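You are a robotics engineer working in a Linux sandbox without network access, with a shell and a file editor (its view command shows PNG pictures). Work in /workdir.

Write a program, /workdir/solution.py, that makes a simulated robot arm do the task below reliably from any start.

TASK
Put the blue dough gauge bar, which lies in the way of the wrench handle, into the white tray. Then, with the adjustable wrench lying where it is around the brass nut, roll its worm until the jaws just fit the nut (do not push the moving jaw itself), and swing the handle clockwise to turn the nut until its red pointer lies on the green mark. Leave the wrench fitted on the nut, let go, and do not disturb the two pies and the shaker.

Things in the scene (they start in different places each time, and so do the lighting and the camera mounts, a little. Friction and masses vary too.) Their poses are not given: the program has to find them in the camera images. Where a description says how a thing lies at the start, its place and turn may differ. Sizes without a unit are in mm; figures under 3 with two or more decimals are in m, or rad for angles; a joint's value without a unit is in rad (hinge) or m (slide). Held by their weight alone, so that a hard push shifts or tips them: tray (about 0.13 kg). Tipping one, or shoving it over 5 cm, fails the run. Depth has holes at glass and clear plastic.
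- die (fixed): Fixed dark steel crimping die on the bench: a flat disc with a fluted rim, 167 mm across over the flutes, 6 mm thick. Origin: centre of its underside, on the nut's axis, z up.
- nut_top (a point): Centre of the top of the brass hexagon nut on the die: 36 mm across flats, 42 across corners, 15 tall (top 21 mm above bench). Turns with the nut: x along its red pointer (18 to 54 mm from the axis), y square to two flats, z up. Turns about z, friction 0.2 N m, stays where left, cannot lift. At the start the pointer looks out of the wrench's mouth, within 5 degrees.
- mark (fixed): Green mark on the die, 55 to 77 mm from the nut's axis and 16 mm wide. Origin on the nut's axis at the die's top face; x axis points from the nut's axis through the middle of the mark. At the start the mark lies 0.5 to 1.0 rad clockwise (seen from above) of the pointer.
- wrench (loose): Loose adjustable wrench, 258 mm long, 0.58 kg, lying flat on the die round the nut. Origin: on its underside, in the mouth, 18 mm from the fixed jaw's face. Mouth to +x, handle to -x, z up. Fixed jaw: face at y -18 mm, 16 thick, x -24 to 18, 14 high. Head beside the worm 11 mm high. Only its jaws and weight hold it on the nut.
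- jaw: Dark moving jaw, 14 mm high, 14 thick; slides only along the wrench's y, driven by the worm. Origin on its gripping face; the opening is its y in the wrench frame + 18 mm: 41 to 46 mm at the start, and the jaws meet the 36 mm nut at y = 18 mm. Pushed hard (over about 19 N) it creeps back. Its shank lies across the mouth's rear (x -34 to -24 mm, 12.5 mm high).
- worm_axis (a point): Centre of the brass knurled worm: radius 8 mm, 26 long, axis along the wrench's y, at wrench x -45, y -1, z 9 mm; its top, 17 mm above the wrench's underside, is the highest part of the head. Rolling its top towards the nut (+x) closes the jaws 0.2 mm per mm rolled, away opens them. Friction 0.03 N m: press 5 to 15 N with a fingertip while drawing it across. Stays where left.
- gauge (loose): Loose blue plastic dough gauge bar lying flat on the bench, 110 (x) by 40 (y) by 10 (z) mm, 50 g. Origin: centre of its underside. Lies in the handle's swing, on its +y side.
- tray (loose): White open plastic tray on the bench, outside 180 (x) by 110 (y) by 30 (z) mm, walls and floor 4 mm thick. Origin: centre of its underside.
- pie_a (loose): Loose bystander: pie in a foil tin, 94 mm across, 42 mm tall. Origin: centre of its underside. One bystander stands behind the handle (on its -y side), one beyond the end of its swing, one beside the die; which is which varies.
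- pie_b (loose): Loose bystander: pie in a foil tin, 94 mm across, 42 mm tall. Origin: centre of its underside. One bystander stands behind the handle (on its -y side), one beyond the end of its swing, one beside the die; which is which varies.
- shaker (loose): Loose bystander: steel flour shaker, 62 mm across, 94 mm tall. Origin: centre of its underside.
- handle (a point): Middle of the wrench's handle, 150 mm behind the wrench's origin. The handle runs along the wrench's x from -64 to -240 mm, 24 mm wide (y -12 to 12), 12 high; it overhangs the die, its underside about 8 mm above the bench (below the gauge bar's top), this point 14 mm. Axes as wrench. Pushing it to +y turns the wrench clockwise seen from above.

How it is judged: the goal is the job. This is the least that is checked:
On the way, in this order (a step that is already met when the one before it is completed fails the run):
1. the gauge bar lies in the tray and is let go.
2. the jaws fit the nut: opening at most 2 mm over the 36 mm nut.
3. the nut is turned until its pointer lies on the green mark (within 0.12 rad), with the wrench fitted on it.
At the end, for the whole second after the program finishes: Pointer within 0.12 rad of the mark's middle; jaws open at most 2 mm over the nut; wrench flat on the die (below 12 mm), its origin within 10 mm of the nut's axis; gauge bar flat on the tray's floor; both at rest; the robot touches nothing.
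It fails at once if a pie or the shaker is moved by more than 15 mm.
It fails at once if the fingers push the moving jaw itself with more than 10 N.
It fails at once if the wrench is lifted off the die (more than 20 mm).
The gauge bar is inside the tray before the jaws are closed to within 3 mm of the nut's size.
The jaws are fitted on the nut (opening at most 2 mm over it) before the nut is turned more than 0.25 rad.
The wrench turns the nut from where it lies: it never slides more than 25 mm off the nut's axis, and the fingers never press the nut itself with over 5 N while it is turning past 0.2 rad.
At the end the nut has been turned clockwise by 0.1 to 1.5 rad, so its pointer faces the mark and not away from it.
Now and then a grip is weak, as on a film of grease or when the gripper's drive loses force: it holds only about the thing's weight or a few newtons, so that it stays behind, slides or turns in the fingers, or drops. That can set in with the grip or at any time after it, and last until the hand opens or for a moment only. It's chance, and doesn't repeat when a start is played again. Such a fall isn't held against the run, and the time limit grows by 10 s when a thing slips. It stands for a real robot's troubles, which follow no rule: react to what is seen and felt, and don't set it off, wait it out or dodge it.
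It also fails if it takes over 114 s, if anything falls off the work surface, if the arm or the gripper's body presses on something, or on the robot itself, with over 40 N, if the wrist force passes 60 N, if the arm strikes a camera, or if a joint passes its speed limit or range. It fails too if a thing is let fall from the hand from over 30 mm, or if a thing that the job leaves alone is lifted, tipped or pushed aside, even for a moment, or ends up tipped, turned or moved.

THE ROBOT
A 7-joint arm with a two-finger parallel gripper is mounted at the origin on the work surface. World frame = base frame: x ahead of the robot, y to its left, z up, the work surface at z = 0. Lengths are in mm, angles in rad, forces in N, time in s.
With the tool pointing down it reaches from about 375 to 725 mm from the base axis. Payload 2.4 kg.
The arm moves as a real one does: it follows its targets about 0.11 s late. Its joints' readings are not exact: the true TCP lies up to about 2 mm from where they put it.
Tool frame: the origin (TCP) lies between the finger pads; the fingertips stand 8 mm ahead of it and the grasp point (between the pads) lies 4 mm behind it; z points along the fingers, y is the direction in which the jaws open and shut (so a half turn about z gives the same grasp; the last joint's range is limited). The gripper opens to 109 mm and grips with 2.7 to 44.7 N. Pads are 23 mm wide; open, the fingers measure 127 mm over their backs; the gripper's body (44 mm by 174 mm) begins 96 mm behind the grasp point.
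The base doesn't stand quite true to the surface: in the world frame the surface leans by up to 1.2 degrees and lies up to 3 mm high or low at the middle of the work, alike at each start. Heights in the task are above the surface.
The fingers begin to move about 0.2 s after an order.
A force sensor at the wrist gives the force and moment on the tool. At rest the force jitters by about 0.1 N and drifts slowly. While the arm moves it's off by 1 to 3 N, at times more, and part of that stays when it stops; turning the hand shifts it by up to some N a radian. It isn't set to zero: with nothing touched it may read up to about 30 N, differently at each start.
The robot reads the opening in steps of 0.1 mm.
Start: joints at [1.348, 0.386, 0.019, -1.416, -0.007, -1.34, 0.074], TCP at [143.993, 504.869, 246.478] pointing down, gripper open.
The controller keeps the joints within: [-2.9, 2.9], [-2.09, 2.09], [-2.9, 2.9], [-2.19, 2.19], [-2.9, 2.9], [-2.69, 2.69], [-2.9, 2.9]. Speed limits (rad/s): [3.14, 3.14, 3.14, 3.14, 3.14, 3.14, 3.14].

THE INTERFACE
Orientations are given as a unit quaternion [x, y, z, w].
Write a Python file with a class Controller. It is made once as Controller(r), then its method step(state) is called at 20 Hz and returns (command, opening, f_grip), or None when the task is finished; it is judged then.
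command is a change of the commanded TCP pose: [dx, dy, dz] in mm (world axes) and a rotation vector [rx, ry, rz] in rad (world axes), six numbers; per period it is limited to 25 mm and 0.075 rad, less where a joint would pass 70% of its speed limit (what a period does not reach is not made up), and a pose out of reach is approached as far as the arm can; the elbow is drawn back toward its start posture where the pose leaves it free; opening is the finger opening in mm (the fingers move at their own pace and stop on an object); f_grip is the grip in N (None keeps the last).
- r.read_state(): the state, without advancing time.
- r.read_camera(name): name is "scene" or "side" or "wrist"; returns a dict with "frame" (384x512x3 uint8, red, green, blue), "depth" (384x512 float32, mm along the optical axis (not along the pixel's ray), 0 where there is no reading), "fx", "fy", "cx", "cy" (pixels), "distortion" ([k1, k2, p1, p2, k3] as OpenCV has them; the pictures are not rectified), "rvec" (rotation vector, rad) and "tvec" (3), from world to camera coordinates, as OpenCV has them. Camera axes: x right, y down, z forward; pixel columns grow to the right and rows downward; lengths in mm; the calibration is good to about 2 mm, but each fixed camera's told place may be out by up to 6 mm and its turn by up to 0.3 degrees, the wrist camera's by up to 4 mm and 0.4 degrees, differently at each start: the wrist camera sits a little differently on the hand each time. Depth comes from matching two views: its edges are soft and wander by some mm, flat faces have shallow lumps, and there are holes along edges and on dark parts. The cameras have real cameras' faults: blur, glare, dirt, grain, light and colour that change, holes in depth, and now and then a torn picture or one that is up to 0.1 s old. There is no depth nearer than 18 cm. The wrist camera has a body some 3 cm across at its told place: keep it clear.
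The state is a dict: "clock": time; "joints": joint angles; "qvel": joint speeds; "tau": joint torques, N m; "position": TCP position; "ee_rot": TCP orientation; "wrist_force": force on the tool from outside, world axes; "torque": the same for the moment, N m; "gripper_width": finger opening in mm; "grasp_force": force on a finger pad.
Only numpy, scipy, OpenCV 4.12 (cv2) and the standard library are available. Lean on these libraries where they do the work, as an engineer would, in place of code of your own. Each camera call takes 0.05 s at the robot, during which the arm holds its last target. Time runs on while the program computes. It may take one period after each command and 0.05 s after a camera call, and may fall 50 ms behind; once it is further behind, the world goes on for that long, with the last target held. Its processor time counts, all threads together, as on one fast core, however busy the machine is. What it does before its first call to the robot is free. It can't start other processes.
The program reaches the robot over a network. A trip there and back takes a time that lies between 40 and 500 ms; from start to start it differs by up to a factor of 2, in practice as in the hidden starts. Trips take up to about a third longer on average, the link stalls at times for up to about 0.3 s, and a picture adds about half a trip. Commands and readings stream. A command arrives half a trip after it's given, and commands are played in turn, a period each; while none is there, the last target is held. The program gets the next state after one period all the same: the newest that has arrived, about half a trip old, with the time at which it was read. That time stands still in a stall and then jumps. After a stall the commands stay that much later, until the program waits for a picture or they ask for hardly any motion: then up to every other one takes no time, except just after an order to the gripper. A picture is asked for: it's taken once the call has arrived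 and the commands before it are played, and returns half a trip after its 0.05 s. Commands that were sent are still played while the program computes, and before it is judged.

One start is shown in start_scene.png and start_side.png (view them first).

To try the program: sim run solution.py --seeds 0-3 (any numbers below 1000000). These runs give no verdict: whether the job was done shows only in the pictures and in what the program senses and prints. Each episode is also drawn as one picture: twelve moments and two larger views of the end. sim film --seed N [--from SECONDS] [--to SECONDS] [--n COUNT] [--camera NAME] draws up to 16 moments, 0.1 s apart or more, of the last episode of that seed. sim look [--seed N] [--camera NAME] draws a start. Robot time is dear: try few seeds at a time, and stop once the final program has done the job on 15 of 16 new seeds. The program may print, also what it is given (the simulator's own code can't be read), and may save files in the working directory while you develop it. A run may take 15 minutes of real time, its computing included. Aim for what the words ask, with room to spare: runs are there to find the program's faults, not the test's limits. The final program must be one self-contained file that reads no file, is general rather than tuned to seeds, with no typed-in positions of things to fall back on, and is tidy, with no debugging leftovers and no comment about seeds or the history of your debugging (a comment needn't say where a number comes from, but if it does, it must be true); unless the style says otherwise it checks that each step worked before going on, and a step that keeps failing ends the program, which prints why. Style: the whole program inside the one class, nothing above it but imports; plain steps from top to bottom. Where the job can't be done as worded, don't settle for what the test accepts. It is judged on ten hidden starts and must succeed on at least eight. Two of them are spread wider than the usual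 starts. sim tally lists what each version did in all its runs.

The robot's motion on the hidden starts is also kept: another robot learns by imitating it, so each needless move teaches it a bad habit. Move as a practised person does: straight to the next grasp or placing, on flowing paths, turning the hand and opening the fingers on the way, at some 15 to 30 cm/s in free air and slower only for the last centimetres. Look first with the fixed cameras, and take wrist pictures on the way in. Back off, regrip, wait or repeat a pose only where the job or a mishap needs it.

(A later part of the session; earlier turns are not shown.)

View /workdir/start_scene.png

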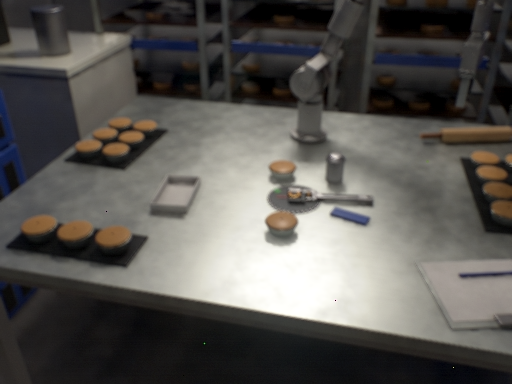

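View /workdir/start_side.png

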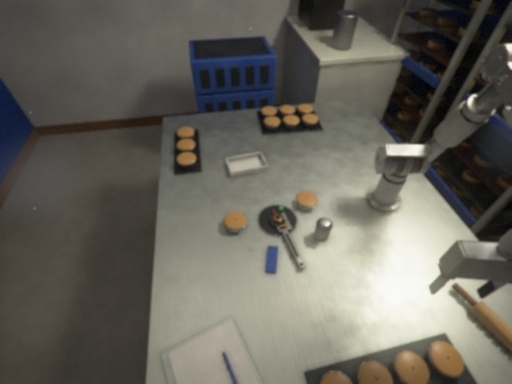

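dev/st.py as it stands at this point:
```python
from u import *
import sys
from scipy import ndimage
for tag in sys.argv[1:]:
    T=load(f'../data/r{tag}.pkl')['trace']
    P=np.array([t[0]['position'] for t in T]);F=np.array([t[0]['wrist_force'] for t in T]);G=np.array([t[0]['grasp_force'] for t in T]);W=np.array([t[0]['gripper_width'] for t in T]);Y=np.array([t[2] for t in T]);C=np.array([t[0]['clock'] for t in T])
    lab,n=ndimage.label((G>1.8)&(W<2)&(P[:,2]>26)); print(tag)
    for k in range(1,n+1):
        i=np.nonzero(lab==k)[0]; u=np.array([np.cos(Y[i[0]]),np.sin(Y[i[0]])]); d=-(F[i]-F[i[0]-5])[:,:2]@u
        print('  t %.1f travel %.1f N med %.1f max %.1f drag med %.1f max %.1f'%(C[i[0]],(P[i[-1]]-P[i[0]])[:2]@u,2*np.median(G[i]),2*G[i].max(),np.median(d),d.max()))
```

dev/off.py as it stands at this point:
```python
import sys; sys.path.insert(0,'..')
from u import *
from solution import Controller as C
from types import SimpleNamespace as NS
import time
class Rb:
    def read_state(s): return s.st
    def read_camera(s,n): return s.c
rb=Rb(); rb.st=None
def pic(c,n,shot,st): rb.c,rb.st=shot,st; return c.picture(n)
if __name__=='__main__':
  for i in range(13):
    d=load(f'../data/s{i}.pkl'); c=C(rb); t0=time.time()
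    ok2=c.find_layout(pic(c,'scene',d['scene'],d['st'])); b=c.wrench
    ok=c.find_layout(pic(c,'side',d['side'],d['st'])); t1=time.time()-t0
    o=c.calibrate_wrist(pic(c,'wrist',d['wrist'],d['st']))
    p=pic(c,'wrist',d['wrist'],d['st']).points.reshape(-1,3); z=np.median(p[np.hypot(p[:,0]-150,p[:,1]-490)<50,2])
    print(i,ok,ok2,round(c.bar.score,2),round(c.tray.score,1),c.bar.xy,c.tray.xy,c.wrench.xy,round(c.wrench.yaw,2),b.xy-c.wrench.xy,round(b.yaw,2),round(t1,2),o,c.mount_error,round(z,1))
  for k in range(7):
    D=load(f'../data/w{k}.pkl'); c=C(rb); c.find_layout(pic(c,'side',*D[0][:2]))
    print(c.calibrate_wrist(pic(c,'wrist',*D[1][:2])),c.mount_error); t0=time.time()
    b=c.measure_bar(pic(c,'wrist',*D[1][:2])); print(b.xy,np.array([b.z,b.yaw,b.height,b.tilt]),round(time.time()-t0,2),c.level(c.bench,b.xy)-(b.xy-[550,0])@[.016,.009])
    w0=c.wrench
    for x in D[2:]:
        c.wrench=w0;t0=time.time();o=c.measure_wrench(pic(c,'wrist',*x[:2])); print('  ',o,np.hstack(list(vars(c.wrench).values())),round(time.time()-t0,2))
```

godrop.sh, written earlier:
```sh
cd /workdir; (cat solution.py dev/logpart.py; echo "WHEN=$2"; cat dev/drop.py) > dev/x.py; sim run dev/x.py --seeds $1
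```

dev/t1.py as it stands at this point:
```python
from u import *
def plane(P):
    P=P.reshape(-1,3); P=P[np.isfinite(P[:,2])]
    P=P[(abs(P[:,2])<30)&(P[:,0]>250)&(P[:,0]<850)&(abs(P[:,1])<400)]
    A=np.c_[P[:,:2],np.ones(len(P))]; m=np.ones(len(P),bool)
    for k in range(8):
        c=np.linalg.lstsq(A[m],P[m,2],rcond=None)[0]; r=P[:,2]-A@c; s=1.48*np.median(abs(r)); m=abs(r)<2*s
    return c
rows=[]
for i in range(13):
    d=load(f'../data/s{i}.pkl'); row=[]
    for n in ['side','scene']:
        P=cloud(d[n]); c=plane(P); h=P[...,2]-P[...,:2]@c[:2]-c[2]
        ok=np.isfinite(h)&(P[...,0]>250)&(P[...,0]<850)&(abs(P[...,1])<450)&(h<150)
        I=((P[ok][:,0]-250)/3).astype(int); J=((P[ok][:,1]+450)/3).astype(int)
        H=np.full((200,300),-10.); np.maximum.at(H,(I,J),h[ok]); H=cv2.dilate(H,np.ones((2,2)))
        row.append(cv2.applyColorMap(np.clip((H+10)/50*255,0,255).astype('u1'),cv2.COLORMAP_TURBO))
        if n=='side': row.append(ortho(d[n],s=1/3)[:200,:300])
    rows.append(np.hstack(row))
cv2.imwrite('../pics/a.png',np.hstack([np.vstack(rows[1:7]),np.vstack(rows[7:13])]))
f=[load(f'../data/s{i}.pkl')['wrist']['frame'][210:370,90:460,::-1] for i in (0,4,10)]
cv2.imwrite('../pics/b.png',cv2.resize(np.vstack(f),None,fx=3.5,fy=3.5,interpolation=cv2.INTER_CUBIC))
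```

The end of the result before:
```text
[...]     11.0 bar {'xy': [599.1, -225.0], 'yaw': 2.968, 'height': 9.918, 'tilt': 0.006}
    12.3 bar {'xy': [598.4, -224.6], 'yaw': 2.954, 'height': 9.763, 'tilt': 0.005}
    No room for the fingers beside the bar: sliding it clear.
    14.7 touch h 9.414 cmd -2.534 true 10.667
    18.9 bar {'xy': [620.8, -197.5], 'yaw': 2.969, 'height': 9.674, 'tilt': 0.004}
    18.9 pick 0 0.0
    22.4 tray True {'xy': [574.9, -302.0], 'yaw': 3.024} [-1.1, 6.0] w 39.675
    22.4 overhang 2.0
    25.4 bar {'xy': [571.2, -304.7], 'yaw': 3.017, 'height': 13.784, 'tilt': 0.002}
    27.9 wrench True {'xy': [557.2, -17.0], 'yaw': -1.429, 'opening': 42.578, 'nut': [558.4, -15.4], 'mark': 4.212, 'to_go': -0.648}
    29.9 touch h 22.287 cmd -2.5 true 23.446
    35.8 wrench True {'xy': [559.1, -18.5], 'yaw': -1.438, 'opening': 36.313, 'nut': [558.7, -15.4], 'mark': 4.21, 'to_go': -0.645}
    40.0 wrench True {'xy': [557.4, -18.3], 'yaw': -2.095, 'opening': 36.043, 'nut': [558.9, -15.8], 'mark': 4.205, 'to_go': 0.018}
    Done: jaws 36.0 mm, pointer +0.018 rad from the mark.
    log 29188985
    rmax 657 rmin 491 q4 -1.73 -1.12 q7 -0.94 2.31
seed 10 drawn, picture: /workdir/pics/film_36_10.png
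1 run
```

```bash
cd /workdir/dev; python3 st.py 48406856 29188985; python3 - <<'E'
from off import *
for i in range(13):
    d=load(f'../data/s{i}.pkl'); c=C(rb); o=[]
    for n in('side','scene'):
        top=c.top_view(pic(c,n,d[n],d['st'])); b=c.find_bar_roughly(top)
        top.reach=top.reach&(np.linalg.norm(top.xy-b.xy,axis=2)>130) if b else top.reach
        b2=c.find_bar_roughly(top); o+=[b and (round(float(b.score),2),b.xy), b2 and (round(float(b2.score),2),b2.xy)]
    print(i,o)
E
cd ..; bash dev/godrop.sh 11-14 [12,16,18,19,26,40] | grep -vE "wrench True|touch|cal |drawn"; sed -n 1,330p solution.py
```

```text
48406856
  t 23.6 travel 14.8 N med 7.5 max 15.5 drag med 4.0 max 4.6
  t 26.1 travel 16.1 N med 9.9 max 10.1 drag med 4.4 max 5.1
  t 28.2 travel 13.7 N med 10.7 max 11.6 drag med 4.9 max 6.9
29188985
  t 29.9 travel 11.9 N med 10.5 max 11.5 drag med 2.8 max 4.7
  t 32.3 travel 11.0 N med 7.2 max 8.2 drag med 4.5 max 4.8
  t 34.1 travel 11.1 N med 9.2 max 10.2 drag med 4.9 max 5.3
0 [(0.46, array([600., 124.])), None, (0.62, array([604., 124.])), None]
1 [(0.53, array([544., 152.])), None, (0.5, array([548., 152.])), None]
2 [(0.44, array([656.,  64.])), None, (0.15, array([656.,  68.])), None]
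3 [(0.48, array([628.,  48.])), None, (0.62, array([632.,  44.])), None]
4 [(0.55, array([616., 220.])), None, (0.62, array([616., 220.])), None]
5 [(0.46, array([716.,  96.])), None, (0.15, array([224., 752.])), (0.12, array([720.,  88.]))]
6 [(0.37, array([560., 252.])), None, (0.62, array([560., 244.])), None]
7 [(0.39, array([652., 132.])), None, (0.61, array([660., 136.])), None]
8 [(0.54, array([640., 232.])), None, (0.61, array([644., 236.])), None]
9 [(0.4, array([520.,  56.])), None, (0.61, array([516.,  52.])), None]
10 [(0.42, array([636., 132.])), None, (0.57, array([648., 132.])), None]
11 [(0.46, array([524., 272.])), None, (0.59, array([528., 264.])), None]
12 [(0.42, array([556., 128.])), None, (0.6, array([552., 124.])), None]
seed 11: ran (37.51 s, 0.64 s of it while the program computed)
  peaks (forces smoothed over 0.04 s; joint_speed as a share of its limit): {'wrist_N': 17.92, 'joint_speed': 0.43}
  printed:
    4.5 bar {'xy': [548.4, 129.0], 'yaw': 0.966, 'height': 10.058, 'tilt': 0.004}
    4.5 pick 0 0.0
    7.2 DROP 19 [534.0, 23.9, 115.9]
    The bar is not in the fingers: looking for it.
    10.6 bar {'xy': [565.1, -45.8], 'yaw': 1.097, 'height': 13.559, 'tilt': 0.188}
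    12.1 bar {'xy': [564.5, -45.7], 'yaw': 1.075, 'height': 13.574, 'tilt': 0.183}
    12.1 pick -20 0.413
    16.9 tray True {'xy': [470.9, -416.7], 'yaw': -0.03} [-1.1, 11.3] w 39.905
    16.9 overhang 21.0
    20.1 bar {'xy': [473.1, -419.1], 'yaw': 3.117, 'height': 14.093, 'tilt': 0.005}
    Done: jaws 36.5 mm, pointer +0.005 rad from the mark.
    log 50712741
    rmax 639 rmin 443 q4 -1.97 -1.2 q7 -1.11 2.51
seed 12: ran (36.36 s, 0.66 s of it while the program computed)
  peaks (forces smoothed over 0.04 s; joint_speed as a share of its limit): {'wrist_N': 18.18, 'joint_speed': 0.36}
  printed:
    3.8 bar {'xy': [522.0, 266.0], 'yaw': 1.325, 'height': 9.733, 'tilt': 0.004}
    3.8 pick 0 0.0
    6.0 DROP 12 [523.5, 249.0, 113.7]
    The bar is not in the fingers: looking for it.
    9.1 bar {'xy': [524.7, 203.9], 'yaw': 1.259, 'height': 13.298, 'tilt': 0.062}
    10.4 bar {'xy': [523.8, 204.0], 'yaw': 1.249, 'height': 13.271, 'tilt': 0.059}
    10.4 pick 0 0.0
    15.6 tray True {'xy': [567.5, -371.0], 'yaw': 2.956} [-8.5, 1.0] w 39.675
    15.6 overhang 2.0
    18.6 bar {'xy': [567.4, -371.4], 'yaw': 2.966, 'height': 13.805, 'tilt': 0.005}
    Done: jaws 36.3 mm, pointer +0.010 rad from the mark.
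    log 41914272
    rmax 688 rmin 468 q4 -1.88 -0.98 q7 -0.8 2.58
seed 13: ran (36.9 s, 0.66 s of it while the program computed)
  peaks (forces smoothed over 0.04 s; joint_speed as a share of its limit): {'wrist_N': 16.33, 'joint_speed': 0.39}
  printed:
    3.8 bar {'xy': [540.0, 321.7], 'yaw': 0.841, 'height': 9.779, 'tilt': 0.002}
    3.8 pick 0 0.0
    6.8 DROP 26 [556.5, 125.6, 120.1]
    The bar is not in the fingers: looking for it.
    10.2 bar {'xy': [572.8, 62.7], 'yaw': 0.543, 'height': 9.756, 'tilt': 0.003}
    11.6 bar {'xy': [573.3, 63.9], 'yaw': 0.541, 'height': 9.761, 'tilt': 0.005}
    11.6 pick 0 0.0
    16.0 tray True {'xy': [592.5, -240.4], 'yaw': 0.025} [4.5, 7.6] w 39.675
    16.0 overhang -1.0
    19.2 bar {'xy': [593.9, -242.0], 'yaw': 0.028, 'height': 13.764, 'tilt': 0.003}
    Done: jaws 35.8 mm, pointer -0.005 rad from the mark.
    log 26598952
    rmax 642 rmin 511 q4 -1.75 -1.21 q7 -0.39 2.61
seed 14: ran (40.47 s, 0.66 s of it while the program computed)
  peaks (forces smoothed over 0.04 s; joint_speed as a share of its limit): {'wrist_N': 11.86, 'joint_speed': 0.45}
  printed:
    5.3 bar {'xy': [638.1, 76.4], 'yaw': 1.499, 'height': 9.669, 'tilt': 0.006}
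    5.3 pick 0 0.0
    8.1 DROP 19 [618.0, -27.3, 120.3]
    The bar is not in the fingers: looking for it.
    12.1 bar {'xy': [554.2, -132.4], 'yaw': 3.129, 'height': 19.789, 'tilt': 0.188}
    13.7 bar {'xy': [554.2, -130.9], 'yaw': 3.107, 'height': 19.928, 'tilt': 0.185}
    13.7 pick -10 0.0
    18.3 tray True {'xy': [545.6, -400.7], 'yaw': 3.072} [1.6, 7.3] w 39.56
    18.3 overhang -11.0
    21.9 bar {'xy': [547.7, -400.5], 'yaw': 3.077, 'height': 13.626, 'tilt': 0.003}
    Done: jaws 35.9 mm, pointer -0.022 rad from the mark.
    log 79701147
    rmax 689 rmin 478 q4 -1.7 -1.02 q7 -1.39 1.85
4 run
from types import SimpleNamespace

import cv2
import numpy as np
from scipy import ndimage, optimize, special
from scipy.spatial.transform import Rotation


class Controller:
    """Puts the gauge bar in the tray, fits the wrench on the nut and turns the nut to the mark.

    The job is a generator (`run`) that yields one command per period. The hand always points
    down, so its pose is a position and a yaw. Units: mm, rad, N, s. A "height" is above the bench.
    """

    # Robot
    PERIOD = 0.05
    TIP = 8.0                   # fingertips ahead of the TCP
    PAD = 11.5                  # half the width of a pad
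    FINGER = 9.0                # thickness of a finger
    OPEN = 109.0
    MAX_TWIST = 2.55            # hand yaw against the arm's bearing, within the last joint's range
    EASY_REACH = 690.0
    FAST, SLOW, TURN_RATE = 260.0, 60.0, 1.3
    TRAVEL = 120.0              # fingertip height that clears the shaker

    # Things
    BAR = (55.0, 20.0)          # half sizes
    RIM = (88.0, 53.0)          # half sizes to the middle of the tray's walls
    DIE_TOP = 6.0
    NUT = 36.0
    WORM = (-45.0, -1.0)        # in the wrench's frame
    WORM_TOP = 23.0
    SHANK_GAP = 3.0             # from the jaw's shank to the corner of a centred nut
    WORM_GAIN = 0.2             # mm of jaw per mm rolled
    HANDLE, HANDLE_HALF = 150.0, 12.0

    # Work
    BAR_OPENING = 60.0
    BITE = 7.0                  # fingertips below the top of the bar when gripping it
    MAX_CLASH = 2.0             # how much of the bite may be given up to something beside the bar
    PRESS = 11.5                # force on the worm
    PRESS_DEPTH = 1.7           # how far below the touch the target lies for about that force
    DRAG = 4.0                  # the fingertips trail their target by this while rolling
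    STROKE = 18.0               # longest roll that stays on the flat of the fingertips
    STALL = 10.0                # drag on the fingertips that means the jaws have met the nut
    FITTED = 37.3               # largest measured opening that counts as a fit
    ON_MARK = 0.05

    def __init__(self, r):
        cv2.setNumThreads(1)
        self.r = r
        self.state = r.read_state()
        self.opening, self.grip = self.OPEN, 25.0
        self.mount_error = np.zeros(3)
        self.job = self.run()

    def step(self, state):
        self.state = state
        try:
            return next(self.job, None)
        except RuntimeError as why:
            print(f"Stopped: {why}")
            return None

    # ------------------------------------------------------------------ the job

    def run(self):
        self.survey()
        yield from self.put_bar_in_tray()
        yield from self.go_to_wrench()
        yield from self.fit_jaws()
        yield from self.turn_nut()
        print(f"Done: jaws {self.wrench.opening:.1f} mm, pointer {self.wrench.to_go:+.3f} rad from the mark.")

    def survey(self):
        """Finds everything roughly with a fixed camera and calibrates the wrist camera."""
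        for name in ("side", "side", "scene"):
            if self.find_layout(self.picture(name)):
                break
        else:
            raise RuntimeError("the fixed cameras do not show the bar, the tray and the wrench")
        for _ in range(3):
            asked = self.r.read_state()["clock"]
            view = self.picture("wrist")
            # A picture takes about as long as a command does to show up in the readings.
            self.lag = np.clip(self.state["clock"] - asked, 0.25, 0.8)
            if self.calibrate_wrist(view):
                break
        else:
            raise RuntimeError("the wrist camera does not show the finger pads")
        self.adopt_measured_pose()

    def put_bar_in_tray(self):
        yield from self.go_over(self.bar)
        yield from self.locate_bar()
        for _ in range(6):
            clash, shift = self.best_grasp(self.bar.around)
            if clash > self.MAX_CLASH:
                print("No room for the fingers beside the bar: sliding it clear.")
                yield from self.slide_bar_clear()
            elif (yield from self.pick_bar(shift, clash)) and (yield from self.carry_bar()):
                yield from self.place_bar()
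            else:
                print("The bar is not in the fingers: looking for it.")
                yield from self.let_go(self.state["position"][:2])
            yield from self.locate_bar()
            if self.bar_in_tray():
                return
        raise RuntimeError("the bar is not in the tray after six tries")

    def go_over(self, bar):
        self.opening = self.OPEN
        yield from self.travel(self.within_reach(bar.xy), self.grasp_yaw(bar.yaw, bar.xy, self.yaw))

    def locate_bar(self):
        """Measures the bar from straight above it; a fixed camera helps if it is out of sight."""
        helpers = ["scene", "side", "scene"]
        for _ in range(6):
            bar = self.measure_bar((yield from self.look()))
            if bar is not None:
                self.bar = bar
                if self.bar_in_tray() or (self.opening == self.OPEN and abs(np.sin(bar.yaw - self.yaw)) < 0.5
                                          and np.linalg.norm(self.within_reach(bar.xy) - self.pos[:2]) < 40):
                    return
            elif helpers:
                bar = self.find_bar_roughly(self.top_view(self.picture(helpers.pop(0))))
            if bar is not None:
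                yield from self.go_over(bar)
        raise RuntimeError("the bar cannot be found")

    def bar_in_tray(self):
        inside = self.box(self.local(self.bar.xy, self.tray.xy, self.tray.yaw), self.RIM) < 0
        return inside and self.bar.tilt < 0.05 and 12 < self.bar.height < 17

    def best_grasp(self, around):
        """(clash, shift): the place along the bar, near its middle, with most room for the fingers.

        The clash is how far something beside the bar stands above where the fingertips belong.
        """
        bar = self.bar
        x, y = self.local(around[:, :2], bar.xy, bar.yaw).T
        grasps = []
        for shift in np.arange(-30, 31, 10):
            tips = self.level(bar.face, bar.xy + shift * self.unit(bar.yaw)) - self.BITE
            swept = (abs(x - shift) < self.PAD + 2) & (abs(y) < self.BAR_OPENING / 2 + self.FINGER + 3)
            tallest = np.sort(np.r_[around[swept, 2] - tips, np.zeros(20)])[-20]
            grasps.append((tallest, shift))
        return min(grasps, key=lambda grasp: 20 * grasp[0] + abs(grasp[1]))

    def slide_bar_clear(self):
        """Draws the bar, with shut fingertips on its top, to where it can be gripped."""
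        bar = self.bar
        solid = bar.around[bar.around[:, 2] - self.level(bar.face, bar.around[:, :2]) > -self.BITE, :2]
        solid = self.local(solid, bar.xy, bar.yaw)
        options = []
        for way in self.unit(bar.yaw + np.arange(12) * np.pi / 6):
            for length in (12, 24, 36, 48, 60):
                if np.sum(self.box(solid - self.local(length * way, 0, bar.yaw), self.BAR) < 0) > 30:
                    break
                # The room is judged a little short of the end, in case the bar lags behind.
                clash, shift = self.best_grasp(bar.around - np.r_[(length - 8) * way, 0])
                options.append((20 * clash + abs(shift) + length / 2, length * way))
        if not options:
            raise RuntimeError("the bar is wedged in")
        slide = min(options, key=lambda option: option[0])[1]
        yaw = self.grasp_yaw(bar.yaw, bar.xy, self.yaw)
        self.opening, self.grip = 0.0, 40.0
        down = (yield from self.touch(np.r_[bar.xy, self.level(bar.face, bar.xy) + self.TIP], yaw)) - 1.0
        end = bar.xy + slide * (1 + self.DRAG / np.linalg.norm(slide))
        yield from self.move((np.r_[end, down + (self.bench[:2] @ slide)], yaw, 30.0))
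        yield from self.let_go(end, opening=0.0)

    def pick_bar(self, shift, clash):
        bar = self.bar
        xy = bar.xy + shift * self.unit(bar.yaw)
        grasp = np.r_[xy, self.level(bar.face, xy) - self.BITE + clash + self.TIP]
        yaw = self.grasp_yaw(bar.yaw, xy, self.yaw)
        self.opening, self.grip = self.BAR_OPENING, 25.0
        if (yield from self.move((grasp + [0, 0, 55], yaw, self.FAST), (grasp + [0, 0, 10], yaw, 150.0),
                                 (grasp, yaw, self.SLOW), until=self.blocked())):
            return False
        self.opening = 0.0
        yield from self.wait_for(lambda: self.state["gripper_width"] < 30
                                 or self.holding() and self.state["grasp_force"] > 5, 1.5)
        return self.holding()

    def holding(self):
        return abs(self.state["gripper_width"] - 2 * self.BAR[1]) < 2.5

    def blocked(self):
        """A test of whether the hand has come down on something since now."""
        free = self.state["wrist_force"][2]
        return lambda: self.state["wrist_force"][2] - free > 12

    def let_go(self, xy, opening=BAR_OPENING):
        """Rises clear with the fingers this far apart, then opens them wide on the way to a place."""
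        self.opening = opening
        if self.pos[2] < self.at(self.pos[:2], 70)[2]:
            yield from self.wait_for(lambda: self.state["gripper_width"] > opening - 12, 1.5)
            yield from self.move((self.at(self.pos[:2], self.TRAVEL - 15), self.yaw, self.FAST))
        self.opening = self.OPEN
        yield from self.travel(self.within_reach(xy), self.yaw)
        yield from self.wait_for(lambda: self.state["gripper_width"] > self.OPEN - 30, 1.5)

    def carry_bar(self):
        yaw = self.grasp_yaw(self.tray.yaw, self.tray.xy, (self.yaw + self.wrench.yaw) / 2)
        if (yield from self.travel(self.within_reach(self.tray.xy), yaw, until=lambda: not self.holding())):
            return False
        for _ in range(3):
            view = yield from self.look()
            if not self.holding():
                return False
            if self.measure_tray(view):
                self.overhang = self.measure_overhang(view)
                return True
        raise RuntimeError("the wrist camera does not show the tray")

    def place_bar(self):
        tray = self.tray
        yaw = self.grasp_yaw(tray.yaw, tray.xy, self.yaw)
        along = self.unit(yaw)
        xy = tray.xy - along * self.overhang
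        xy += along * np.clip((self.within_reach(xy) - xy) @ along, -12, 12)
        yield from self.move((self.at(xy, 55), yaw, self.FAST), (self.at(xy, 18), yaw, 150.0),
                             (self.at(xy, 7.5), yaw, self.SLOW), until=self.blocked())
        self.opening = self.BAR_OPENING
        yield from self.wait_for(lambda: self.state["gripper_width"] > 46, 2.5)
        yield from self.move((self.at(xy, 50), yaw, 200.0),
                             (self.at(self.within_reach(xy), self.TRAVEL), yaw, self.FAST))

    def go_to_wrench(self):
        yaw = self.hand_yaw(self.wrench.yaw, self.wrench.xy)
        self.opening, self.grip = 0.0, 40.0
        yield from self.travel(self.on_wrench(-55, 0), yaw, 65.0)
        yield from self.inspect_wrench()

    def fit_jaws(self):
        for _ in range(5):
            yield from self.roll_worm()
            yield from self.inspect_wrench()
            if self.wrench.opening < self.FITTED:
                return
        raise RuntimeError(f"the jaws stay {self.wrench.opening:.1f} mm open")

    def roll_worm(self):
        """Draws the flat tips of the shut fingers over the worm, as far as the gap calls for."""
        w = self.wrench
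        ahead = self.unit(w.yaw)
        yaw = self.hand_yaw(w.yaw, w.xy)
        # The first stroke slides the wrench forward until the jaw's shank meets the nut.
        slide = max(0.0, (w.nut - w.xy) @ ahead + self.SHANK_GAP)
        worm = self.on_wrench(self.WORM[0] + slide, self.WORM[1])
        length = (w.opening - self.NUT) / self.WORM_GAIN + slide + 3.0
        strokes = int(np.ceil(length / self.STROKE))
        start = worm - ahead * length / strokes / 2
        end = worm + ahead * (length / strokes / 2 + self.DRAG)

        free, presses = self.state["wrist_force"], []

        def stalled():
            drag = (free - self.state["wrist_force"])[:2] @ ahead
            if drag > 2 and self.state["grasp_force"] > 1:
                presses.append(2 * self.state["grasp_force"])
            return drag > self.STALL

        touch = yield from self.touch(self.at(start, self.WORM_TOP), yaw)
        depth, up = self.PRESS_DEPTH, touch + 5.5
        for left in reversed(range(strokes)):
            down = touch - depth
            back = [(np.r_[start, up], yaw, 80.0)] if left else []
            if (yield from self.move((np.r_[start, down], yaw, 22.0), (np.r_[end - 2 * ahead, down], yaw, 25.0),
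                                     (np.r_[end, down], yaw, 8.0), (np.r_[end, up], yaw, 40.0), *back,
                                     blend=0.2, until=stalled)):
                break
            if presses:
                depth = np.clip(depth + (self.PRESS - np.median(presses[-8:])) / 5, 1.0, 3.0)
        yield from self.move((np.r_[self.pos[:2], up + 5], yaw, 80.0),
                             (self.at(self.on_wrench(-55, 0), 52), yaw, 150.0), blend=0.25)

    def turn_nut(self):
        for _ in range(4):
            yield from self.swing_handle()
            yield from self.inspect_wrench()
            if np.linalg.norm(self.wrench.xy - self.wrench.nut) > 9:
                raise RuntimeError("the wrench has slid off the nut")
            if self.wrench.opening > self.FITTED + 0.3:
                yield from self.fit_jaws()
            if abs(self.wrench.to_go) < self.ON_MARK:
                return
        raise RuntimeError(f"the pointer stays {self.wrench.to_go:+.2f} rad from the mark")

    def swing_handle(self):
        """Pushes the handle round the nut with the side of the shut fingers."""
        w = self.wrench
        side = np.sign(w.to_go)                 # the fingers stand on this side (y) of the handle
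        play = 0.02 + max(0.0, w.opening - self.NUT) / 50
        first, last = w.yaw, w.yaw + self.wrap(w.mark - w.yaw) + side * play

        def beside(angle, gap, height):
            yaw = self.hand_yaw(angle, w.nut - self.HANDLE * self.unit(angle))
            skew = self.wrap(yaw - angle)
            fingers = self.FINGER * abs(np.cos(skew)) + self.PAD * abs(np.sin(skew))
            xy = w.nut + self.local(np.array([-self.HANDLE, side * (self.HANDLE_HALF + fingers + gap)]), 0, -angle)
            return self.at(xy, height), yaw

        arc = [(*beside(angle, 0, 8), 90.0) for angle in np.linspace(first, last, 16)[1:]]
        yield from self.move((*beside(first, 10, 40), self.FAST), (*beside(first, 10, 8), 120.0),
                             (*beside(first, 0, 8), 40.0), *arc[:-1], (*arc[-1][:2], 40.0))
        w.yaw = last
        w.xy = w.nut
        yield from self.move((*beside(last, 6, 12), self.SLOW), (*beside(last, 6, 45), 200.0),
                             (self.at(self.on_wrench(-55, 0), 80), self.yaw, self.FAST))

    def inspect_wrench(self):
        for _ in range(3):
            if self.measure_wrench((yield from self.look())):
                return
        raise RuntimeError("the wrist camera does not show the wrench, the pointer and the mark")

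    # ------------------------------------------------------------------ motion

    def adopt_measured_pose(self):
        self.pos = np.array(self.state["position"], float)
        self.rot = Rotation.from_quat(self.state["ee_rot"])
        x, y, _ = self.rot.apply([1, 0, 0])
        bearing = np.arctan2(self.pos[1], self.pos[0])
        self.yaw = bearing + self.wrap(np.arctan2(y, x) - bearing)

    def command(self, pos, yaw):
```

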